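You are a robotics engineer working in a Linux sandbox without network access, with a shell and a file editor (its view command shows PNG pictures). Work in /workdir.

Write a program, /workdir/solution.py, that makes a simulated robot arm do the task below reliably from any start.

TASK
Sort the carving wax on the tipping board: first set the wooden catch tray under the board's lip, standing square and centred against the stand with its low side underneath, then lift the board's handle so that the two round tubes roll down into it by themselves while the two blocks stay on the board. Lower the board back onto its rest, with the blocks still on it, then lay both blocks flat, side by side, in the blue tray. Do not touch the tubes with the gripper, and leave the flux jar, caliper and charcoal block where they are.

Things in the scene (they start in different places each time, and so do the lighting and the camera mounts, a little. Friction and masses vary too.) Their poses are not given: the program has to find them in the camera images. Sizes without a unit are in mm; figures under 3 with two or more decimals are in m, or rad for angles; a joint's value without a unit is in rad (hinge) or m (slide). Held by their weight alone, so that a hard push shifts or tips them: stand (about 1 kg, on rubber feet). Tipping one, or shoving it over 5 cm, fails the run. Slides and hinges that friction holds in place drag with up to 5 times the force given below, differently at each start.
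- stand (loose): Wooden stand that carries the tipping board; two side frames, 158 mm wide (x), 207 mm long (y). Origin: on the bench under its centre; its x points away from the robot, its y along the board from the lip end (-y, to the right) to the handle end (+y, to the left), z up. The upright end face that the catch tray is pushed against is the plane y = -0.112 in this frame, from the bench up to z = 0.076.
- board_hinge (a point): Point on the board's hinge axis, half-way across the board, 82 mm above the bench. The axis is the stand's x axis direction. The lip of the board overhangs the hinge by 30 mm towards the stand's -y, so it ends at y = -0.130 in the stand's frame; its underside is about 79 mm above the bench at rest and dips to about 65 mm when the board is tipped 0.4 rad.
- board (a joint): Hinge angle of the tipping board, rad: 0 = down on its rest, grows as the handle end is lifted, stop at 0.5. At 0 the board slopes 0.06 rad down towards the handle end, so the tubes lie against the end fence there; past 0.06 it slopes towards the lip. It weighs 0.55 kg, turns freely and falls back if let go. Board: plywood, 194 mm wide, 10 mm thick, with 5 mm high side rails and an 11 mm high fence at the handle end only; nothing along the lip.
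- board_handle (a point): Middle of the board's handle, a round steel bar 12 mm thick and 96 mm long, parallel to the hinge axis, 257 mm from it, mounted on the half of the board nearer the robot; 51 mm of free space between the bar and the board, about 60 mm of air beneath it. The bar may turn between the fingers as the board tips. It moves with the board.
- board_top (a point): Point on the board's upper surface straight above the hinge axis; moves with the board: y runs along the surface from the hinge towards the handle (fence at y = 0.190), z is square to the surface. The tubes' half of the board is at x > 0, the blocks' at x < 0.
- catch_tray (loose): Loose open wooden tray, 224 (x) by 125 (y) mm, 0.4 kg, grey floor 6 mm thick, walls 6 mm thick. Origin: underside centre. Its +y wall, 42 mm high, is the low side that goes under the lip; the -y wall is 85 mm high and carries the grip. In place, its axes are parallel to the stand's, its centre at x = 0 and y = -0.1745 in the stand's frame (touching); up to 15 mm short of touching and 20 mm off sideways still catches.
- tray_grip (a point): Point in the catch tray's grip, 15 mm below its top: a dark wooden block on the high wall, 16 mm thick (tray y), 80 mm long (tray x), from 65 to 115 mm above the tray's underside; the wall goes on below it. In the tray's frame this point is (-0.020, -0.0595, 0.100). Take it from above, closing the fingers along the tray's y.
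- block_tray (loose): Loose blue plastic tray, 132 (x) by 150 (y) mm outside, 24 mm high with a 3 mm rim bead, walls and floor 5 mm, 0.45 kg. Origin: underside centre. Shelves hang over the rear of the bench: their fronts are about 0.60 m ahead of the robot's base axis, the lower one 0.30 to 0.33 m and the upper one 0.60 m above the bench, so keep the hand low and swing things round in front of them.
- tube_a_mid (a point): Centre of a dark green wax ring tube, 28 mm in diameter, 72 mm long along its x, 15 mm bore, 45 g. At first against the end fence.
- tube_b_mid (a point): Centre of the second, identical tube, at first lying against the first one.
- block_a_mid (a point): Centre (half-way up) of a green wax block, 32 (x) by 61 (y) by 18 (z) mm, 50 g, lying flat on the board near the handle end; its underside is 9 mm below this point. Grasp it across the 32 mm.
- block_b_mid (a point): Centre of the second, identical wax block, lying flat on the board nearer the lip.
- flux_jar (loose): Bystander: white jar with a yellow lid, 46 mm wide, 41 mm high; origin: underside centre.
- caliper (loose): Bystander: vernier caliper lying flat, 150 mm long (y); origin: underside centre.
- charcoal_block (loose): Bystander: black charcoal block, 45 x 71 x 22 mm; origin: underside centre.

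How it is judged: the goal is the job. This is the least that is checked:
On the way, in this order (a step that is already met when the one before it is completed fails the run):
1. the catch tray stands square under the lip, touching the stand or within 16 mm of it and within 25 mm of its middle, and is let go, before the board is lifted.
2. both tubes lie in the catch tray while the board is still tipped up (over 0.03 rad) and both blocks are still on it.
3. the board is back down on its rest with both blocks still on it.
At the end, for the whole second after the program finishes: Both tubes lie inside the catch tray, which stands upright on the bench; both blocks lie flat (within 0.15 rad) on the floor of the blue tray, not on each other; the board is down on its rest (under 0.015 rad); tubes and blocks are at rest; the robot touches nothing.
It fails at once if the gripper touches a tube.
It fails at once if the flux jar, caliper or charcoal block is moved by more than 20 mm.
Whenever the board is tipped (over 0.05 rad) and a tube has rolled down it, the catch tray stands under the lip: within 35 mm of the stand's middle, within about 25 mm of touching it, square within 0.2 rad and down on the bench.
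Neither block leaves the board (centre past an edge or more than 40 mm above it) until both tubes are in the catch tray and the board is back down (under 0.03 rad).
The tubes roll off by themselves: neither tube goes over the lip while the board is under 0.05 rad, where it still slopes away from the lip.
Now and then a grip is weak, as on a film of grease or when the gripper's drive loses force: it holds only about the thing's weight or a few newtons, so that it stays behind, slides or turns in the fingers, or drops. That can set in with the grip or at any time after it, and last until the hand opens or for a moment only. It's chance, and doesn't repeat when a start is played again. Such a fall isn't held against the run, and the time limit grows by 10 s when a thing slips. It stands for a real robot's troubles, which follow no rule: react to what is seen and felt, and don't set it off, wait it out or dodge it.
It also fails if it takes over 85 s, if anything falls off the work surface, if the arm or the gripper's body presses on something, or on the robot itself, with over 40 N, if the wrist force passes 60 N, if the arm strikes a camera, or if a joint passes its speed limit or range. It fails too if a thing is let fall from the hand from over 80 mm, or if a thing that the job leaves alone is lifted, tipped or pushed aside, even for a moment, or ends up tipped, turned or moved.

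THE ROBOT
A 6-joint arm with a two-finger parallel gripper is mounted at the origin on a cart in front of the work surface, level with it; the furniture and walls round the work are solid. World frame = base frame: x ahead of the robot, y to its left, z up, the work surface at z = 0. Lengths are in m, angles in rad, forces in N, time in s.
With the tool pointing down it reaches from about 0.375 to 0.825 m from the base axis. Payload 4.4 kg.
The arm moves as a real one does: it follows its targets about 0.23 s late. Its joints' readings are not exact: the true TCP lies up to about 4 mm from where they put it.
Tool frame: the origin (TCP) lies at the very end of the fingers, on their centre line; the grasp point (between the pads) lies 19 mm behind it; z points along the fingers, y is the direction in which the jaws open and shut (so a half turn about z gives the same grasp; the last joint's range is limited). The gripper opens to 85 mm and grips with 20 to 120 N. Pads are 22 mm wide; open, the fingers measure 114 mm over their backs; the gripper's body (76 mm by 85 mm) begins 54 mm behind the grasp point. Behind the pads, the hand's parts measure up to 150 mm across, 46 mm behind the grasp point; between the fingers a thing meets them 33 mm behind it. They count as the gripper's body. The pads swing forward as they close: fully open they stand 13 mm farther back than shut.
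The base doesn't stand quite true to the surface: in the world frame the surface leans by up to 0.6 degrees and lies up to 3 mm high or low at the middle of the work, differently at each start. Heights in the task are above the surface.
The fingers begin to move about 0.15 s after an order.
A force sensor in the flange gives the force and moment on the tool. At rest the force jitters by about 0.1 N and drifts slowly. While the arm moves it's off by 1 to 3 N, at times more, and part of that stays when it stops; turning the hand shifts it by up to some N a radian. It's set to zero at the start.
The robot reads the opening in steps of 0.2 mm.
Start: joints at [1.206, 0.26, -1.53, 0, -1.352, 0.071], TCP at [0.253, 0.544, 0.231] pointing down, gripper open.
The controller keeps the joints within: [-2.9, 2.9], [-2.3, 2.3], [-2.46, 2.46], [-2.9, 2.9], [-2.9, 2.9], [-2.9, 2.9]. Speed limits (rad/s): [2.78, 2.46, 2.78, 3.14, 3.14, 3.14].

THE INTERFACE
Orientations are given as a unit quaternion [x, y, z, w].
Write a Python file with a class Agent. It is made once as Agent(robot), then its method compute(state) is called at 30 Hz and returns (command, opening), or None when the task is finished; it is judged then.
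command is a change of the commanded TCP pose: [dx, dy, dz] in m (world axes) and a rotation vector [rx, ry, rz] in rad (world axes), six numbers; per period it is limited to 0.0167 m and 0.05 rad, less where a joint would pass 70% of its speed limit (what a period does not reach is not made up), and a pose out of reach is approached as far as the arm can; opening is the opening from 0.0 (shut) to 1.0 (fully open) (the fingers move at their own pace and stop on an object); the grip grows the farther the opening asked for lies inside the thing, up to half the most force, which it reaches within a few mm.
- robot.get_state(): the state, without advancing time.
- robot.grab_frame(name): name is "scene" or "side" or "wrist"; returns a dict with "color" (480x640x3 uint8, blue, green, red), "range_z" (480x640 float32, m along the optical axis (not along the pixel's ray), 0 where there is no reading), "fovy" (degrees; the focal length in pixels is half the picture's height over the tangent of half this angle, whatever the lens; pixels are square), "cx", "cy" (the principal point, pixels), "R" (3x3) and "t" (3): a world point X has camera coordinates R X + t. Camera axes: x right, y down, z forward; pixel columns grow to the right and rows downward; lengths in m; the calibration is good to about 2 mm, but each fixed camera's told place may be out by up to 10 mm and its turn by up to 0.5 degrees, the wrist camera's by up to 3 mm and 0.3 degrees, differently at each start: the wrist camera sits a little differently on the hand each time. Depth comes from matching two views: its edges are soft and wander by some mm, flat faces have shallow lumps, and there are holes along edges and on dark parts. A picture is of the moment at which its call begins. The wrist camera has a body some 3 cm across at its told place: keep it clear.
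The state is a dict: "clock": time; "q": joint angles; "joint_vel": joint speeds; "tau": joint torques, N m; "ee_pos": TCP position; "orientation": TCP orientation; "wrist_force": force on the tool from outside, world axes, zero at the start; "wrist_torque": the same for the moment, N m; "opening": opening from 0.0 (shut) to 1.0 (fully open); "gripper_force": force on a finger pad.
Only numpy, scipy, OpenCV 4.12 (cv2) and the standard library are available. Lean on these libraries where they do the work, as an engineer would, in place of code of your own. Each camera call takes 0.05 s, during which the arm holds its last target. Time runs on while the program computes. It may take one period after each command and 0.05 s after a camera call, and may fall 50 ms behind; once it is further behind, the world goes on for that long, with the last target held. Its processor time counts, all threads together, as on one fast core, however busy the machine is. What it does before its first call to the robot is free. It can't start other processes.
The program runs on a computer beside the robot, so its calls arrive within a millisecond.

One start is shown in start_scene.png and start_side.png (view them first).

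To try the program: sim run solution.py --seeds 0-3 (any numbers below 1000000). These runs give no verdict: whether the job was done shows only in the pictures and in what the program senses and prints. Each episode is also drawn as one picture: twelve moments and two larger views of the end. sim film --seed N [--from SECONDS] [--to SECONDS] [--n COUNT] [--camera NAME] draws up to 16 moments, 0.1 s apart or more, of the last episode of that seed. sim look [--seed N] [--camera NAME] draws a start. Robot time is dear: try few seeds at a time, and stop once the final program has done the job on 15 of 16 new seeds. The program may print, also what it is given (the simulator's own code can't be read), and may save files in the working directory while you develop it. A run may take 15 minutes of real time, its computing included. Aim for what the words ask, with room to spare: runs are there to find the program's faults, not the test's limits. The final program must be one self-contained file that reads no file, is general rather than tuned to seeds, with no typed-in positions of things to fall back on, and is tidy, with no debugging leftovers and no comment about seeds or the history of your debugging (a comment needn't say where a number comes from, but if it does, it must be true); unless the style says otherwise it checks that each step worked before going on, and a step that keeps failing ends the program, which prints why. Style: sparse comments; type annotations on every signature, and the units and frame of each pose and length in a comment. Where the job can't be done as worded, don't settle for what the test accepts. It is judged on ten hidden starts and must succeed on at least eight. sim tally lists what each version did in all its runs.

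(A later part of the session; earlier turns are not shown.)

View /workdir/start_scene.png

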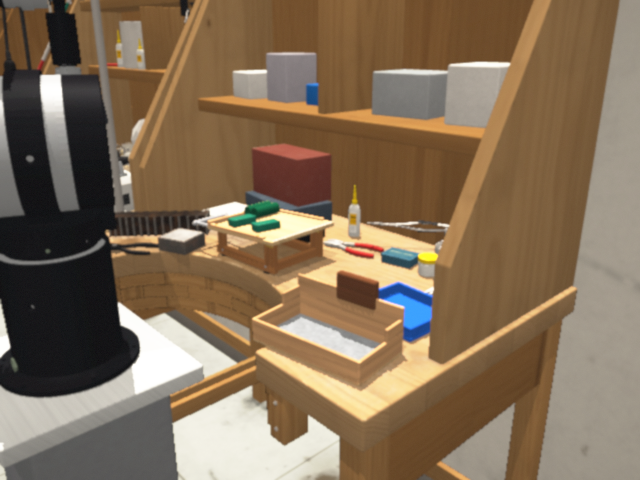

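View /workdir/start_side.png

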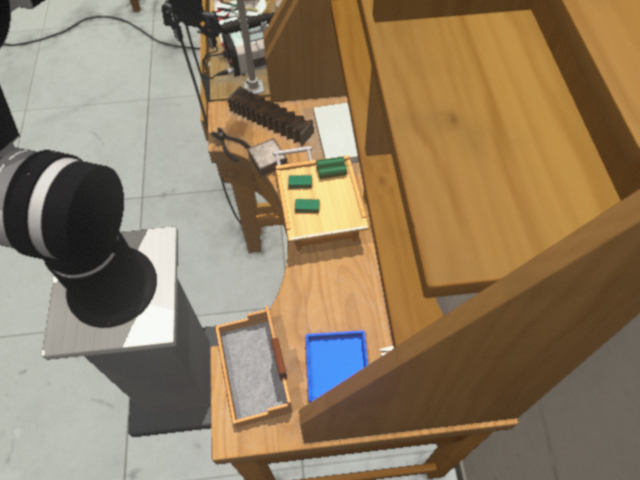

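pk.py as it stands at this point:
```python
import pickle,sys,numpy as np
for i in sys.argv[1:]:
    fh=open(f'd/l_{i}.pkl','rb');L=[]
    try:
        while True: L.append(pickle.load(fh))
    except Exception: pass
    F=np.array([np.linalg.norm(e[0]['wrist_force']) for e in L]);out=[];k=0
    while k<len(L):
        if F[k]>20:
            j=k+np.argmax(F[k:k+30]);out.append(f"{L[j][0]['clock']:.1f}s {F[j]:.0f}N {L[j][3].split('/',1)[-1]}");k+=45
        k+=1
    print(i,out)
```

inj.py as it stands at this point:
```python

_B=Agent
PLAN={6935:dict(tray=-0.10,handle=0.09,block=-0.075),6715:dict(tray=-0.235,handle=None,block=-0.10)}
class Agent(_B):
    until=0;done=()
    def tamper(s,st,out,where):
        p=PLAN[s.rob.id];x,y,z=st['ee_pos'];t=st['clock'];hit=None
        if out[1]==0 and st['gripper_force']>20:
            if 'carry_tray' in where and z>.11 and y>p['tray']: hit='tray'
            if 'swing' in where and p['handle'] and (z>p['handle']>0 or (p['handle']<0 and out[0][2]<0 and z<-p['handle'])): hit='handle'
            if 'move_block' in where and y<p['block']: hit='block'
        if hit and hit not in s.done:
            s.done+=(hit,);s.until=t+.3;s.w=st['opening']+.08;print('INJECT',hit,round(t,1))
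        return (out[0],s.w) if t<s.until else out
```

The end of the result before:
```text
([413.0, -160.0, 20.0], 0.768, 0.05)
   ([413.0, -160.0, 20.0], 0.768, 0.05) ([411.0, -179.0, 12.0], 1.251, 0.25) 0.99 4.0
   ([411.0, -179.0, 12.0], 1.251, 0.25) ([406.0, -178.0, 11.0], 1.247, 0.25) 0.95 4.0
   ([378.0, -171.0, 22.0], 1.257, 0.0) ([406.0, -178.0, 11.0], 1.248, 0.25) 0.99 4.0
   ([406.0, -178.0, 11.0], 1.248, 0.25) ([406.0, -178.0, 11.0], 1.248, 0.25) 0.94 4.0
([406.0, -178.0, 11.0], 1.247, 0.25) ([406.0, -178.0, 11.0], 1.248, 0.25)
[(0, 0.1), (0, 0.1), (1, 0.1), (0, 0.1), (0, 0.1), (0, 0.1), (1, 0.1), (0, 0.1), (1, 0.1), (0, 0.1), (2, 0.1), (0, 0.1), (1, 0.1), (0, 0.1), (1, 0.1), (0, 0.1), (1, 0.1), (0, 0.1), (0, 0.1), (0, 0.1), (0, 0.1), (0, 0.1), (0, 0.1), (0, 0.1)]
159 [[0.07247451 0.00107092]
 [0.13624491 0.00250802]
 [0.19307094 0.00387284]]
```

```bash
cd /workdir; sed -i 's/^PLAN=.*/PLAN={2890:dict(tray=-0.25,handle=None,block=-9,dur=.17),6715:dict(tray=-0.235,handle=None,block=-9,dur=.3)}/; s/s.until=t+.3/s.until=t+p["dur"]/' inj.py; cat solution.py tail.py inj.py > devi.py; sim run devi.py --seeds 2-3; python3 pk.py 2890 6715; sim film --seed 2 --from 9 --to 21 --n 16
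```

```text
seed 2: ran (49.4 s, 0.15 s of it while the program computed)
  peaks (forces smoothed over 0.04 s; joint_speed as a share of its limit): {'wrist_N': 17.69, 'joint_speed': 0.44}
  printed:
    id 6715
    INJECT tray 9.4
     10.3 s  the catch tray slipped or met something
     16.5 s  catch tray: -0 mm off centre, -3 mm from the stand, turned -0.001 rad
     22.9 s  board tipped to 0.19 rad, tubes gone
     27.2 s  board at 0.006 rad, 2.0 tubes' worth of wax in the catch tray
     37.2 s  1 of 2 blocks lie in the blue tray
     48.0 s  2 of 2 blocks lie in the blue tray
     48.0 s  done: tubes in the catch tray, board down, blocks in the blue tray
    room behind tray mm 67 stand [ 0.526  0.129 -0.004] -0.061 blue [ 0.501 -0.255 -0.004] 0.04
seed 3: ran (53.23 s, 0.08 s of it while the program computed)
  peaks (forces smoothed over 0.04 s; joint_speed as a share of its limit): {'wrist_N': 22.11, 'joint_speed': 0.44}
  printed:
    id 2890
    INJECT tray 8.5
      9.4 s  the catch tray slipped or met something
     11.2 s  catch tray: -152 mm off centre, 132 mm from the stand, turned 0.996 rad
     20.5 s  catch tray: -0 mm off centre, -1 mm from the stand, turned 0.001 rad
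     26.9 s  board tipped to 0.19 rad, tubes gone
     30.9 s  board at 0.002 rad, 2.0 tubes' worth of wax in the catch tray
     40.9 s  1 of 2 blocks lie in the blue tray
     51.8 s  2 of 2 blocks lie in the blue tray
     51.8 s  done: tubes in the catch tray, board down, blocks in the blue tray
    room behind tray mm 77 stand [ 0.52   0.129 -0.003] 0.015 blue [ 0.518 -0.262 -0.002] 0.05
seed 2 drawn, picture: /workdir/pics/film_47_2.png
seed 3 drawn, picture: /workdir/pics/film_47_3.png
2 run
2890 ['7.1s 22N carry_tray/move_tray/move', '13.5s 23N grasp_tray/close/wait']
6715 []
picture: /workdir/pics/part_1_2.png
```

View /workdir/pics/part_1_2.png

```bash
cd /workdir; sed -n '1,/^class Agent/p' solution.py; awk 'length>120{print FILENAME": "FNR}' solution.py
```

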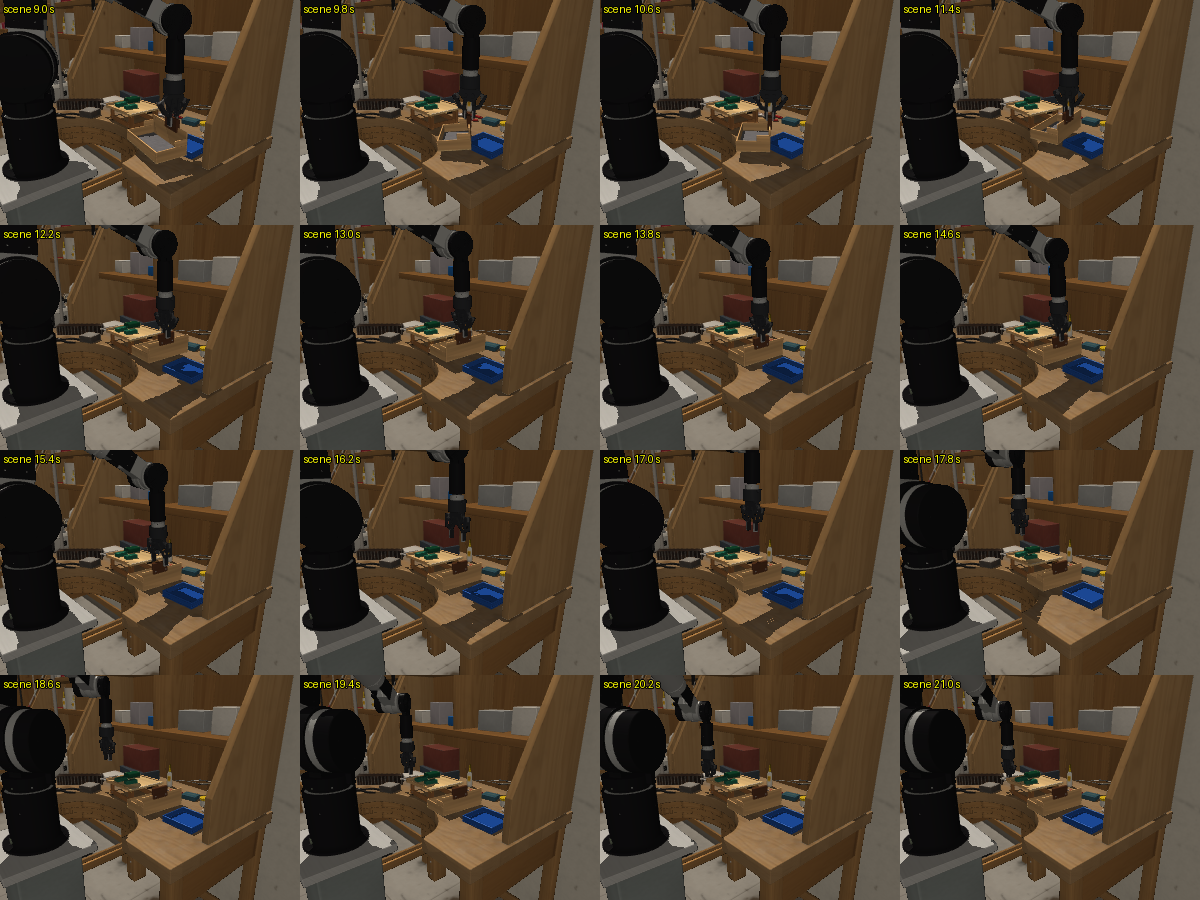

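```text
"""Sort carving wax on a tipping board: tubes into the catch tray, blocks into the blue tray.

Lengths are in m, angles in rad, forces in N and times in s. A Pose maps a thing's own frame
to the world (robot base) frame, and points are in the world frame, unless a comment says otherwise.
"""
from __future__ import annotations

from collections.abc import Callable, Generator, Sequence
from functools import cached_property
from typing import Any, NamedTuple, TypeVar

import cv2
import numpy as np
from scipy.spatial import cKDTree
from scipy.spatial.transform import RigidTransform as Pose
from scipy.spatial.transform import Rotation

T = TypeVar("T")
Array = np.ndarray
Command = tuple[Array, float]
Steps = Generator[Command, None, T]
Guard = Callable[[], bool]
Box = tuple[tuple[float, float, float], tuple[float, float, float]]  # lowest and highest corner, m

RATE = 30.0  # Hz
TRIES = 4
WRIST_STRIDE = 2  # pixels
GREY_SATURATION = 48  # of 255: wood is above it, the catch tray's floor below
RELEASE_AIR = 0.003  # m left under a thing that is let go: the arm is too stiff to press it down gently

# Hand, in the tool frame (m).
FULL_OPENING = 0.085
GRASP_DEPTH = 0.019
FINGER_THICKNESS = 0.0145
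LIGHT_SQUEEZE = 0.001  # ordered inside a block's width while it is near a surface

# Workspace, in the world frame (m).
SHELF_FRONT = 0.60
SHELF_UNDERSIDE = 0.30
CAMERA_MARGIN = 0.040  # from the wrist camera's centre to the shelf front
LOW_Z = 0.125  # TCP height that clears everything on the bench with the camera under the shelf
CARRY_Z = 0.140  # TCP height at which a held block clears the catch tray's grip
LOOK_Z = 0.230  # TCP height for pictures

# Stand and board, in the stand's frame (m, rad).
HINGE = np.array([0.0, -0.100, 0.082])
LIP_Y = -0.130
BOARD_SIZE = (0.194, 0.226)
BOARD_TOP = 0.005  # over the hinge axis
REST_SLOPE = 0.06
HANDLE_ARM = 0.257
HANDLE_RADIUS = 0.006
TRAY_SEAT_Y = -0.1745
TIP_ANGLES = (0.19, 0.24, 0.29, 0.34, 0.39)

# Catch tray, in its own frame (m).
GRIP_POINT = np.array([-0.020, -0.0595, 0.100])
GRIP_THICKNESS = 0.016
CATCH_BOXES: list[Box] = [
    ((-0.106, -0.0565, 0.0), (0.106, 0.0565, 0.006)),
    ((-0.112, 0.0565, 0.0), (0.112, 0.0625, 0.042)),
    ((-0.112, -0.0625, 0.0), (0.112, -0.0565, 0.085)),
    ((-0.112, -0.0565, 0.0), (-0.106, 0.0565, 0.042)),
    ((0.106, -0.0565, 0.0), (0.112, 0.0565, 0.042)),
    ((-0.112, -0.0565, 0.042), (-0.106, -0.012, 0.065)),
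    ((0.106, -0.0565, 0.042), (0.112, -0.012, 0.065)),
    ((-0.060, -0.0675, 0.065), (0.020, -0.0515, 0.115)),
]
CARRY_LIFT = 0.040  # tray's underside above the bench: clears the blue tray's rim
LIP_LIFT = 0.029  # the same, with the low wall still passing under the lip
WAY_UNDER_LIP = ((0.0, -0.020, LIP_LIFT), (0.0, -0.010, 0.020), (0.0, -0.007, RELEASE_AIR + 0.001))  # from its seat

# Blue tray, in its own frame (m).
BLUE_FLOOR = 0.005
BLUE_BOXES: list[Box] = [
    ((-0.061, -0.070, 0.0), (0.061, 0.070, BLUE_FLOOR)),
    ((-0.066, 0.070, 0.0), (0.066, 0.075, 0.024)),
    ((-0.066, -0.075, 0.0), (0.066, -0.070, 0.024)),
    ((-0.066, -0.070, 0.0), (-0.061, 0.070, 0.024)),
    ((0.061, -0.070, 0.0), (0.066, 0.070, 0.024)),
]
SLOTS_Y = (-0.028, 0.028)

# Wax (m). A block's frame is at its centre, with x along its length and z through its thickness.
BLOCK_SIZE = np.array([0.061, 0.032, 0.018])
TUBE_FOOTPRINT = 0.072 * 0.028  # m^2


class Failure(Exception):
    """A step that cannot be completed."""


# ---------------------------------------------------------------- geometry

def placed(position: Sequence[float] | Array, yaw: float = 0.0) -> Pose:
    """Level pose at a position (m), turned by yaw (rad) about z."""
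    return Pose.from_components(np.asarray(position, float), Rotation.from_euler("z", yaw))


def turned(axis: str, angle: float) -> Pose:
    return Pose.from_rotation(Rotation.from_euler(axis, angle))


def hand_down(position: Sequence[float] | Array, yaw: float) -> Pose:
    """Tool pose pointing down, with the TCP at a world position (m)."""
    return placed(position, yaw) * turned("x", np.pi)


def shifted(pose: Pose, offset: Sequence[float] | Array) -> Pose:
    """The pose moved by an offset (m, world axes)."""
    return placed(offset) * pose


def at_height(pose: Pose, z: float) -> Pose:
    """The pose moved vertically to the world height z (m)."""
    return shifted(pose, (0.0, 0.0, z - pose.translation[2]))


def yaw_of(pose: Pose) -> float:
    matrix = pose.as_matrix()
    return float(np.arctan2(matrix[1, 0], matrix[0, 0]))


def tilt_of(pose: Pose) -> float:
    return float(np.arccos(np.clip(pose.as_matrix()[2, 2], -1.0, 1.0)))


def half_turn(angle: float) -> float:
    """The angle (rad) modulo half a turn, in [-pi/2, pi/2)."""
    return (angle + np.pi / 2) % np.pi - np.pi / 2


def local(pose: Pose, points: Array) -> Array:
    """World points (m, any leading shape) in the pose's own frame."""
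    matrix = pose.as_matrix()
    return (points - matrix[:3, 3]) @ matrix[:3, :3]


def inside(points: Array, box: Box) -> Array:
    return np.all((points > box[0]) & (points < box[1]), axis=-1)


def thinned(points: Array, count: int) -> Array:
    return points[:: max(1, len(points) // count)]


def fit_plane(points: Array, tolerances: Sequence[float]) -> Array:
    """Coefficients (a, b, c) of z = a x + b y + c (m), refitted within narrowing tolerances (m)."""
    points = thinned(points, 3000)
    design = np.c_[points[:, :2], np.ones(len(points))]
    plane = np.array([0.0, 0.0, np.median(points[:, 2]) if len(points) else 0.0])
    for tolerance in tolerances:
        near = np.abs(design @ plane - points[:, 2]) < tolerance
        if near.sum() < 30:
            raise Failure("a flat surface that should be in view is not")
        plane = np.linalg.lstsq(design[near], points[near, 2], rcond=None)[0]
    return plane


def above(plane: Array, points: Array) -> Array:
    """Height (m) of points over a plane from fit_plane."""
    return points[..., 2] - (points[..., :2] @ plane[:2] + plane[2])


def rectangle(xy: Array) -> tuple[Array, float, float, float]:
    """Centre, length, width (m) and long direction (rad) of the smallest rectangle round points."""
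    centre, (length, width), degrees = cv2.minAreaRect((xy * 1000).astype(np.float32))
    if length < width:
        length, width, degrees = width, length, degrees + 90
    return np.array(centre) / 1000, length / 1000, width / 1000, half_turn(np.radians(degrees))


def regions(mask: Array, least: int) -> list[Array]:
    """Masks of the connected regions with at least so many pixels, largest first."""
    count, labels, stats, _ = cv2.connectedComponentsWithStats(mask.astype(np.uint8), connectivity=4)
    areas = stats[:, cv2.CC_STAT_AREA]
    return [labels == i for i in sorted(range(1, count), key=lambda i: -areas[i]) if areas[i] >= least]


def morph(mask: Array, operation: int, size: int) -> Array:
    return cv2.morphologyEx(mask.astype(np.uint8), operation, np.ones((size, size), np.uint8)) > 0


class Shape:
    """Surface samples of a thing made of boxes, for fitting it to depth points."""

    def __init__(self, boxes: Sequence[Box]) -> None:
        points, normals = [], []
        for low, high in boxes:
            for axis in range(3):
                for sign, level in ((-1.0, low[axis]), (1.0, high[axis])):
                    spans = [np.linspace(a + 0.001, b - 0.001, int((b - a) / 0.003) + 1) for a, b in zip(low, high)]
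                    spans[axis] = np.array([level])
                    face = np.stack(np.meshgrid(*spans), -1).reshape(-1, 3)
                    normal = sign * np.eye(3)[axis]
                    face = face[~np.any([inside(face + 0.0005 * normal, box) for box in boxes], axis=0)]
                    points.append(face)
                    normals.append(np.tile(normal, (len(face), 1)))
        self.points, self.normals = np.concatenate(points), np.concatenate(normals)  # m, own frame
        self.bounds: Box = (tuple(self.points.min(0) - 0.02), tuple(self.points.max(0) + 0.02))

    def outline(self, margin: float) -> tuple[Array, Array]:
        """Lowest and highest x, y (m, own frame), widened by a margin (m)."""
        return self.points.min(0)[:2] - margin, self.points.max(0)[:2] + margin

    def fit(self, points: Array, eye: Array, guess: Pose, gates: Sequence[float]) -> tuple[Pose, float]:
        """Point-to-plane ICP against the faces seen from eye, with one step per gate (m).

        Returns the pose and the share of the raised points within its outline that lie on its faces.
        """
        facing = np.einsum("ij,ij->i", local(guess, eye) - self.points, self.normals) > 0
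        surface, normals = self.points[facing], self.normals[facing]
        tree = cKDTree(surface, balanced_tree=False)
        own = local(guess, points)
        near = inside(own, self.bounds)
        raised = own[:, 2] > 0.014
        floor = near & ~raised & inside(own[:, :2], self.outline(-0.015))
        walls = thinned(points[near & raised], 900)
        points = np.concatenate([walls, thinned(points[floor], 300)])
        if len(walls) < 50:
            return guess, 0.0
        pose = guess
        damping = np.diag([0.002] * 3 + [1.0] * 3)
        for gate in gates:
            own = local(pose, points)
            distance, index = tree.query(own, distance_upper_bound=gate)
            hit = np.isfinite(distance)
            own, normal = own[hit], normals[index[hit]]
            error = np.einsum("ij,ij->i", own - surface[index[hit]], normal)
            jacobian = np.c_[np.cross(own, normal), normal]
            weighted = jacobian.T / (1 + (4 * error / gate) ** 2)
            step = np.linalg.solve(weighted @ jacobian + damping, weighted @ error)
            pose = pose * Pose.from_components(step[3:], Rotation.from_rotvec(step[:3]))
        within = inside(local(pose, walls)[:, :2], self.outline(0.004))
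        return pose, float(hit[: len(walls)][within].sum() / max(within.sum(), 0.3 * len(walls)))


CATCH_TRAY = Shape(CATCH_BOXES)
BLUE_TRAY = Shape(BLUE_BOXES)
COARSE_GATES = (0.040, 0.035, 0.030, 0.025, 0.020, 0.020)  # m
FINE_GATES = (0.020, 0.015, 0.010, 0.008, 0.006, 0.005, 0.005, 0.005)  # m


# ---------------------------------------------------------------- perception

class View:
    """One picture as world points (m) with colour masks."""

    def __init__(self, frame: dict[str, Any], stride: int, offset: Array, hand: Pose | None = None,
                 gap: float = 0.0) -> None:
        """offset (m, world axes) corrects the camera's told place; a hand with its pads gap (m) apart is masked."""
        depth = self.depth = frame["range_z"][::stride, ::stride]
        focal = frame["range_z"].shape[0] / 2 / np.tan(np.radians(frame["fovy"]) / 2)
        rows, columns = np.indices(depth.shape) * stride
        rays = np.stack([(columns - frame["cx"]) / focal, (rows - frame["cy"]) / focal, np.ones(depth.shape)], -1)
        self.eye = offset - frame["R"].T @ frame["t"]
        self.points = (rays * depth[..., None]) @ frame["R"] + self.eye
        self.pixel_area = (depth * stride / focal) ** 2  # m^2, square to the optical axis
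        hsv = cv2.cvtColor(np.ascontiguousarray(frame["color"][::stride, ::stride]), cv2.COLOR_BGR2HSV)
        self.valid = depth > 0
        if hand is not None:
            tool = local(hand, self.points)
            own = inside(tool, ((-0.045, -0.09, -0.2), (0.045, 0.09, -0.045)))
            own |= inside(tool, ((-0.016, -0.07, -0.2), (0.016, 0.07, 0.003))) & (np.abs(tool[..., 1]) > gap / 2 - 0.002)
            self.valid &= ~morph(own & self.valid, cv2.MORPH_DILATE, 5)
        self.green = self.valid & (cv2.inRange(hsv, (42, 45, 25), (94, 255, 255)) > 0)
        self.saturation = hsv[..., 1]
        self.blue = self.valid & (cv2.inRange(hsv, (100, 70, 40), (125, 255, 255)) > 0)

    @cached_property
    def bench(self) -> Array:
        """The bench top, without the trays' grey and blue floors, as a plane for `above`."""
        low = self.valid & (np.abs(self.points[..., 2]) < 0.025) & (self.points[..., 0] > 0.2) & ~self.blue
        wood = low & (self.saturation > GREY_SATURATION)
        return fit_plane(self.points[wood], (0.012, 0.006, 0.003, 0.002))

    @cached_property
    def height(self) -> Array:
        """Height of every pixel above the bench (m)."""
        return above(self.bench, self.points)

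    def on_bench(self, xy: Array, yaw: float) -> Pose:
        """The pose that lies on the bench top at world x, y (m), turned by yaw (rad)."""
        lean = Pose.from_rotation(Rotation.from_rotvec([self.bench[1], -self.bench[0], 0.0]))
        return placed((xy[0], xy[1], self.bench @ (xy[0], xy[1], 1.0))) * lean * turned("z", yaw)


def find_stand(view: View, tolerance: float) -> Pose:
    """The stand, from the outline of the resting board, which must be the right size to a tolerance (m)."""
    level = view.valid & (view.height > 0.062) & (view.height < 0.125) & (view.points[..., 0] < SHELF_FRONT + 0.06)
    wax = view.points[level & view.green]
    if len(wax) < 50:
        raise Failure("no wax seen on the board")
    close = np.linalg.norm(view.points[..., :2] - np.median(wax[:, :2], axis=0), axis=-1) < 0.22
    plane = fit_plane(view.points[level & close & ~view.green], (0.012, 0.006, 0.004, 0.003))
    lift = above(plane, view.points)
    top = view.valid & close & (lift > -0.004) & (lift < 0.035)
    bar_pixels = int(0.032 / np.sqrt(np.median(view.pixel_area[level & view.green]))) | 1
    found = regions(morph(morph(top, cv2.MORPH_CLOSE, 3), cv2.MORPH_OPEN, bar_pixels), 500)
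    if not found:
        raise Failure("the board was not found")
    centre, length, width, direction = rectangle(view.points[found[0] & top][:, :2])
    if max(abs(width - BOARD_SIZE[0]), abs(length - BOARD_SIZE[1])) > tolerance:
        raise Failure(f"the board's outline has the wrong size ({width:.3f} by {length:.3f} m)")
    yaw = half_turn(direction - np.pi / 2)
    return view.on_bench(centre, yaw) * placed((0.0, -length / 2 - LIP_Y, 0.0))


def board_angle(view: View, stand: Pose) -> float:
    """Hinge angle of the board (rad), from the height of its bare top towards the handle end."""
    own = local(stand, view.points[view.valid & ~view.green]) - HINGE
    _, y, z = own[inside(own, ((-0.08, 0.08, -0.025), (0.08, 0.165, 0.10)))].T
    if len(y) < 50:
        raise Failure("the board is not in view")
    return float(np.median(np.arctan2(z, y) - BOARD_TOP / np.hypot(y, z))) + REST_SLOPE


def find_handle(view: View, stand: Pose) -> Array:
    """Middle of the resting board's handle bar (world, m)."""
    own = local(stand, view.points[view.valid])
    y = HINGE[1] + HANDLE_ARM
    bar = own[inside(own, ((-0.11, y - 0.014, 0.058), (0.03, y + 0.020, 0.095)))]
    if len(bar) < 60:
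        raise Failure("the board's handle was not found")
    x = np.percentile(bar[:, 0], (2, 98)).mean()
    bar = bar[np.abs(bar[:, 0] - x) < 0.028]
    top = np.percentile(bar[:, 2], 85)
    return stand.apply([x, np.median(bar[bar[:, 2] > top - 0.003, 1]), top - HANDLE_RADIUS])
< truncated lines 329-344 >
...n view, starting from its grip, which is higher if the tray sits on something."""
    candidates = view.valid & ~view.green & (view.points[..., 0] > 0.2) & (view.points[..., 0] < SHELF_FRONT)
    for lowest in (0.097, 0.112, 0.125):
        for region in regions(candidates & (view.height > lowest) & (view.height < 0.16), 30):
            centre, length, width, direction = rectangle(view.points[region][:, :2])
            if not (0.05 < length < 0.13 and width < 0.06):
                continue
            for yaw in (direction, direction + np.pi):
                guess = view.on_bench(centre, yaw) * placed((-GRIP_POINT[0], -GRIP_POINT[1], lowest - 0.097))
                pose = fit_catch_tray(view, guess, stand)
                if pose is not None:
                    return pose
    return None


def find_blue_tray(view: View) -> Pose:
    """The blue tray, which must be wholly in view."""
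    found = regions(morph(view.blue & (np.abs(view.height) < 0.035), cv2.MORPH_CLOSE, 3), 800)
    if not found:
        raise Failure("the blue tray was not found")
    points = view.points[found[0] & view.blue]
    centre, _, _, direction = rectangle(points[above(view.bench, points) > 0.016, :2])
    guess = view.on_bench(centre, half_turn(direction - np.pi / 2))
    pose, share = BLUE_TRAY.fit(points, view.eye, guess, FINE_GATES)
    if share < 0.6:
        raise Failure("the blue tray does not look as it should")
    return placed(pose.translation, yaw_of(pose))


def flat_patch(view: View, mask: Array) -> tuple[Array, Array]:
    """The mask's largest face that looks up, grown by depth over any glare, and its normal (world axes)."""
    sample = thinned(view.points[mask], 400)
    corners = sample[np.random.default_rng(0).integers(len(sample), size=(150, 3))]
    normals = np.cross(corners[:, 1] - corners[:, 0], corners[:, 2] - corners[:, 0])
    normals /= np.linalg.norm(normals, axis=1, keepdims=True) + 1e-12
    support = np.abs(normals @ sample.T - np.einsum("ij,ij->i", normals, corners[:, 0])[:, None]) < 0.001
    best = np.argmax(support.sum(1) * (np.abs(normals[:, 2]) > 0.7))
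    centre = sample[support[best]].mean(0)
    normal = np.linalg.svd(sample[support[best]] - centre, full_matrices=False)[2][-1]
    offset = view.points - centre
    plane = view.valid & ~view.blue & (np.abs(offset @ normal) < 0.002) & (np.linalg.norm(offset, axis=-1) < 0.07)
    parts = regions(morph(morph(plane, cv2.MORPH_CLOSE, 3), cv2.MORPH_OPEN, 5), 30) or [plane]
    return plane & max(parts, key=lambda part: (part & mask).sum()), normal * np.sign(normal[2])


def find_blocks(view: View) -> list[Pose]:
    """The blocks that show their broad face; nearly level ones are taken as level."""
    blocks: list[Pose] = []
    wax = view.green & (view.points[..., 0] < SHELF_FRONT + 0.06) & (np.abs(view.points[..., 2] - 0.06) < 0.09)
    for region in regions(morph(wax, cv2.MORPH_CLOSE, 3), 100):
        rest = region & wax
        for _ in range(4):
            if view.pixel_area[rest].sum() < 0.25 * BLOCK_SIZE[0] * BLOCK_SIZE[1]:
                break
            patch, normal = flat_patch(view, rest)
            rest &= ~patch
            if patch.sum() < 50:
                break
            face = Pose.from_components(view.points[patch].mean(0), Rotation.align_vectors(normal, (0, 0, 1))[0])
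            centre, length, width, direction = rectangle(local(face, view.points[patch])[:, :2])
            block = face * placed((*centre, -BLOCK_SIZE[2] / 2), direction)
            new = all(np.linalg.norm(block.translation - other.translation) > 0.015 for other in blocks)
            if new and abs(length - BLOCK_SIZE[0]) < 0.007 and abs(width - BLOCK_SIZE[1]) < 0.007:
                blocks.append(block if tilt_of(block) > 0.12 else placed(block.translation, yaw_of(block)))
    return blocks


def air_under_block(view: View, hand: Pose, blue: Pose) -> float | None:
    """Distance (m) from the held block's lowest edge down to the blue tray's floor; None if no block is held."""
    held = view.green & inside(local(hand, view.points), ((-0.05, -0.035, -0.04), (0.05, 0.035, 0.012)))
    if held.sum() < 150:
        return None
    patch, normal = flat_patch(view, held)
    top = view.points[patch]
    along = hand.rotation.apply([1.0, 0.0, 0.0])
    slope = abs(along @ normal) / normal[2]
    middle = top[:, 2].mean() - (hand.translation[:2] - top[:, :2].mean(0)) @ normal[:2] / normal[2]
    lowest = middle - BLOCK_SIZE[2] * normal[2] - slope * BLOCK_SIZE[0] / 2
    floor = view.points[view.blue & inside(local(blue, view.points), ((-0.05, -0.06, -0.005), (0.05, 0.06, 0.013)))]
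    return float(lowest - (np.median(floor[:, 2]) if len(floor) > 100 else blue.translation[2] + BLUE_FLOOR))


def tube_area(view: View, tray: Pose) -> float:
    """Area (m^2) that wax covers in the catch tray, seen from above."""
    own = local(tray, view.points[view.green])
    own = own[inside(own, ((-0.115, -0.067, 0.014), (0.115, 0.067, 0.065)))]
    cell = 0.0025
    return len(np.unique(np.floor(own[:, :2] / cell), axis=0)) * cell**2


def wax_on_board(view: View, stand: Pose, angle: float) -> tuple[Array, Array]:
    """Wax points on the board tipped by angle (m, in the board's frame at the hinge) and their areas (m^2)."""
    board = stand * placed(HINGE) * turned("x", angle - REST_SLOPE)
    own = local(board, view.points[view.green])
    on = inside(own, ((-0.11, -0.035, -0.012), (0.11, 0.21, 0.06)))
    return own[on], view.pixel_area[view.green][on]


class Grasp(NamedTuple):
    tool: Pose
    width: float  # of the thing between the pads, m
    opening: float  # on the way in, m


def hand_hits(obstacles: Array, grasp: Grasp, margin: float) -> int:
    """How many obstacle points come within a sideways margin (m) of the open hand on its way down to a grasp."""
    x, y, z = local(grasp.tool, obstacles).T
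    half = grasp.opening / 2
    parts = (  # half width in x, half width in y and z of the lower end, tool frame (m)
        (0.011, half + FINGER_THICKNESS - 0.003, 0.0),
        (0.020, half + 0.028, -0.037),
        (0.020, 0.073, -0.060),
        (0.039, 0.043, -0.068),
    )
    hits = [(np.abs(x) < wide + margin) & (np.abs(y) < long + margin) & (z < end) for wide, long, end in parts]
    return int(np.any(hits, axis=0).sum())


def plan_block_grasp(view: View, block: Pose) -> Grasp | None:
    """A grasp from above with room for the hand: across the block's width if possible."""
    own = local(block, view.points)
    around = view.valid & (np.linalg.norm(own[..., :2], axis=-1) < 0.13) & (own[..., 2] < 0.11)
    around &= np.any(np.abs(own) > BLOCK_SIZE / 2 + (0.004, 0.004, 0.008), axis=-1)
    obstacles, wax = view.points[around], view.points[around & view.green]
    tip_z = -BLOCK_SIZE[2] / 2 + 0.006
    for turn, width, slides in ((0.0, BLOCK_SIZE[1], (0.0, 0.01, -0.01)), (np.pi / 2, BLOCK_SIZE[0], (0.0,))):
        if abs(yaw_of(block * turned("z", turn))) > np.pi / 2:
            turn += np.pi
        for play in (0.016, 0.009):
            for slide in slides:
                grasp = Grasp(block * hand_down((slide, 0.0, tip_z), turn), width, width + play)
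                if hand_hits(obstacles, grasp, 0.003) < 6 and hand_hits(wax, grasp, 0.007) < 6:
                    return grasp
    return None


def jaw_offset(view: View, hand: Pose) -> float:
    """Where the wrist camera sees the middle of the open jaws along the tool's y (m); truly it is 0."""
    pads = local(hand, view.points[view.valid])
    pads = pads[inside(pads, ((-0.006, -0.055, -0.042), (0.006, 0.055, -0.022)))][:, 1]
    left, right = pads[pads > 0.03], pads[pads < -0.03]
    if min(len(left), len(right)) < 30:
        raise Failure("the wrist camera does not see the fingers")
    return float(np.median(left) + np.median(right)) / 2


# ---------------------------------------------------------------- motion

class Arm:
    """Motion and sensing primitives. Each generator yields one command per period."""

    def __init__(self, robot: Any) -> None:
        self.robot = robot
        self.state: dict[str, Any] = robot.get_state()
        self.target = self.pose
        self.opening = FULL_OPENING  # ordered, m
        frame = robot.grab_frame("wrist")
        view = View(frame, 1, np.zeros(3))
        self.camera = local(self.pose, view.eye)  # m, tool frame
        self.camera_fix = np.array([0.0, -jaw_offset(view, self.pose), 0.0])  # m, tool frame

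    @property
    def pose(self) -> Pose:
        return Pose.from_components(self.state["ee_pos"], Rotation.from_quat(self.state["orientation"]))

    @property
    def gap(self) -> float:
        """Measured distance between the pads (m)."""
        return self.state["opening"] * FULL_OPENING

    @property
    def force(self) -> Array:
        return np.asarray(self.state["wrist_force"])

    def look(self) -> View:
        self.state = self.robot.get_state()
        hand = self.pose
        return View(self.robot.grab_frame("wrist"), WRIST_STRIDE, hand.rotation.apply(self.camera_fix), hand, self.gap)

    def look_fixed(self, name: str, stride: int = 1) -> View:
        return View(self.robot.grab_frame(name), stride, np.zeros(3))

    def step(self, change: Array) -> Command:
        """Order a change of the target: translation (m) and rotation vector (rad), world axes."""
        rotation = Rotation.from_rotvec(change[3:]) * self.target.rotation
        self.target = Pose.from_components(self.target.translation + change[:3], rotation)
        return change, self.opening / FULL_OPENING

    @staticmethod
    def difference(start: Pose, end: Pose) -> Array:
        return np.r_[end.translation - start.translation, (end.rotation * start.rotation.inv()).as_rotvec()]

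    def wait(self, seconds: float) -> Steps[None]:
        for _ in range(round(seconds * RATE)):
            yield self.step(np.zeros(6))

    def halt(self) -> Steps[None]:
        """Take back what the lagging arm has not yet done, but for a little of a lift, so as not to sink again."""
        change = self.difference(self.target, self.pose)
        change[2] += np.clip(-change[2], 0.0, 0.012)
        count = int(max(np.linalg.norm(change[:3]) / 0.012, np.linalg.norm(change[3:]) / 0.035)) + 1
        for _ in range(count):
            yield self.step(change / count)

    def move(self, *waypoints: Pose, speed: float = 0.35, guard: Guard | None = None,
             tolerance: float = 0.002) -> Steps[bool]:
        """Pass through tool poses at a peak speed (m/s), rounding the corners, and settle to a tolerance (m).

        Halts and returns False as soon as the guard is true.
        """
        changes = np.zeros((0, 6))
        start, overlap = self.target, 0
        for end in waypoints:
            leg = self.difference(start, end)
            distance, angle = np.linalg.norm(leg[:3]), np.linalg.norm(leg[3:])
            start = end
            if distance < 1e-4 and angle < 1e-3:
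                continue
            seconds = max(1.5 * distance / speed, 1.5 * angle / 1.3, np.sqrt(6 * distance / 1.6), 0.15)
            phase = np.linspace(0, 1, int(seconds * RATE) + 2)
            part = np.outer(np.diff(phase**2 * (3 - 2 * phase)), leg)
            overlap = min(overlap, len(part) // 3)
            changes[len(changes) - overlap:] += part[:overlap]
            changes = np.vstack([changes, part[overlap:]])
            overlap = len(part) // 3
        for change in changes:
            if guard and guard():
                yield from self.halt()
                return False
            yield self.step(change)
        yield self.step(self.difference(self.target, start))
        for _ in range(round(0.7 * RATE)):
            if guard and guard():
                yield from self.halt()
                return False
            error = self.difference(self.pose, self.target)
            if np.linalg.norm(error[:3]) < tolerance and np.linalg.norm(error[3:]) < 5 * tolerance:
                break
            yield self.step(np.zeros(6))
        if np.linalg.norm(self.pose.translation - self.target.translation) > 0.015:
            raise Failure("the arm did not reach its target")
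        return True

    def pushed(self, limit: float) -> Guard:
        """A guard that is true once the wrist force differs from its present value by limit (N)."""
        start = self.force.copy()
        return lambda: bool(np.linalg.norm(self.force - start) > limit)

    def touch(self, direction: Array, reach: float, limit: float) -> Steps[None]:
        """Creep along a world direction, at most reach (m), until it is resisted by limit (N)."""
        speed = 0.012  # m/s
        origin, force = self.pose.translation, self.force
        for _ in range(round((reach + 0.01) / speed * RATE)):
            if (force - self.force) @ direction > limit or (self.pose.translation - origin) @ direction > reach:
                break
            yield self.step(np.r_[direction * speed / RATE, 0.0, 0.0, 0.0])
        yield from self.halt()

    def close(self, width: float, squeeze: float = FULL_OPENING) -> Steps[bool]:
        """Close to squeeze (m) inside a thing's width (m); True if the fingers stop on something that wide."""
        self.opening = max(0.0, width - squeeze)
        yield from self.wait(0.25)
        for _ in range(round(1.2 * RATE)):
            before = self.gap
            yield self.step(np.zeros(6))
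            if abs(self.gap - before) < 1e-4 and self.gap < width + 0.005:
                break
        yield from self.wait(0.1)
        return abs(self.gap - width) < 0.005 and self.state["gripper_force"] > 1.0

    def release(self, opening: float) -> Steps[None]:
        """Open the fingers to a gap (m)."""
        self.opening = opening
        for _ in range(round(1.2 * RATE)):
            if self.gap > opening - 0.003:
                break
            yield self.step(np.zeros(6))

    def before_shelf(self, pose: Pose) -> Pose:
        """The tool pose drawn back until the wrist camera is in front of the shelves."""
        return shifted(pose, (min(0.0, SHELF_FRONT - CAMERA_MARGIN - pose.apply(self.camera)[0]), 0.0, 0.0))

    def way_up(self) -> list[Pose]:
        """Waypoints straight up from the work and out from under the shelves."""
        raised = at_height(self.target, max(LOW_Z, self.target.translation[2]))
        return [raised, self.before_shelf(raised)]

    def way_down(self, pose: Pose, z: float = LOW_Z) -> list[Pose]:
        """Waypoints that arrive from in front of the shelves at the height z (m) over a tool pose."""
        over = at_height(pose, z)
        front = self.before_shelf(over)
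        if front.translation[0] < over.translation[0] and z > LOW_Z:
            return [front, at_height(front, LOW_Z), at_height(over, LOW_Z)]
        return [front, over]


# ---------------------------------------------------------------- the job

class Agent:
solution.py: 264
```

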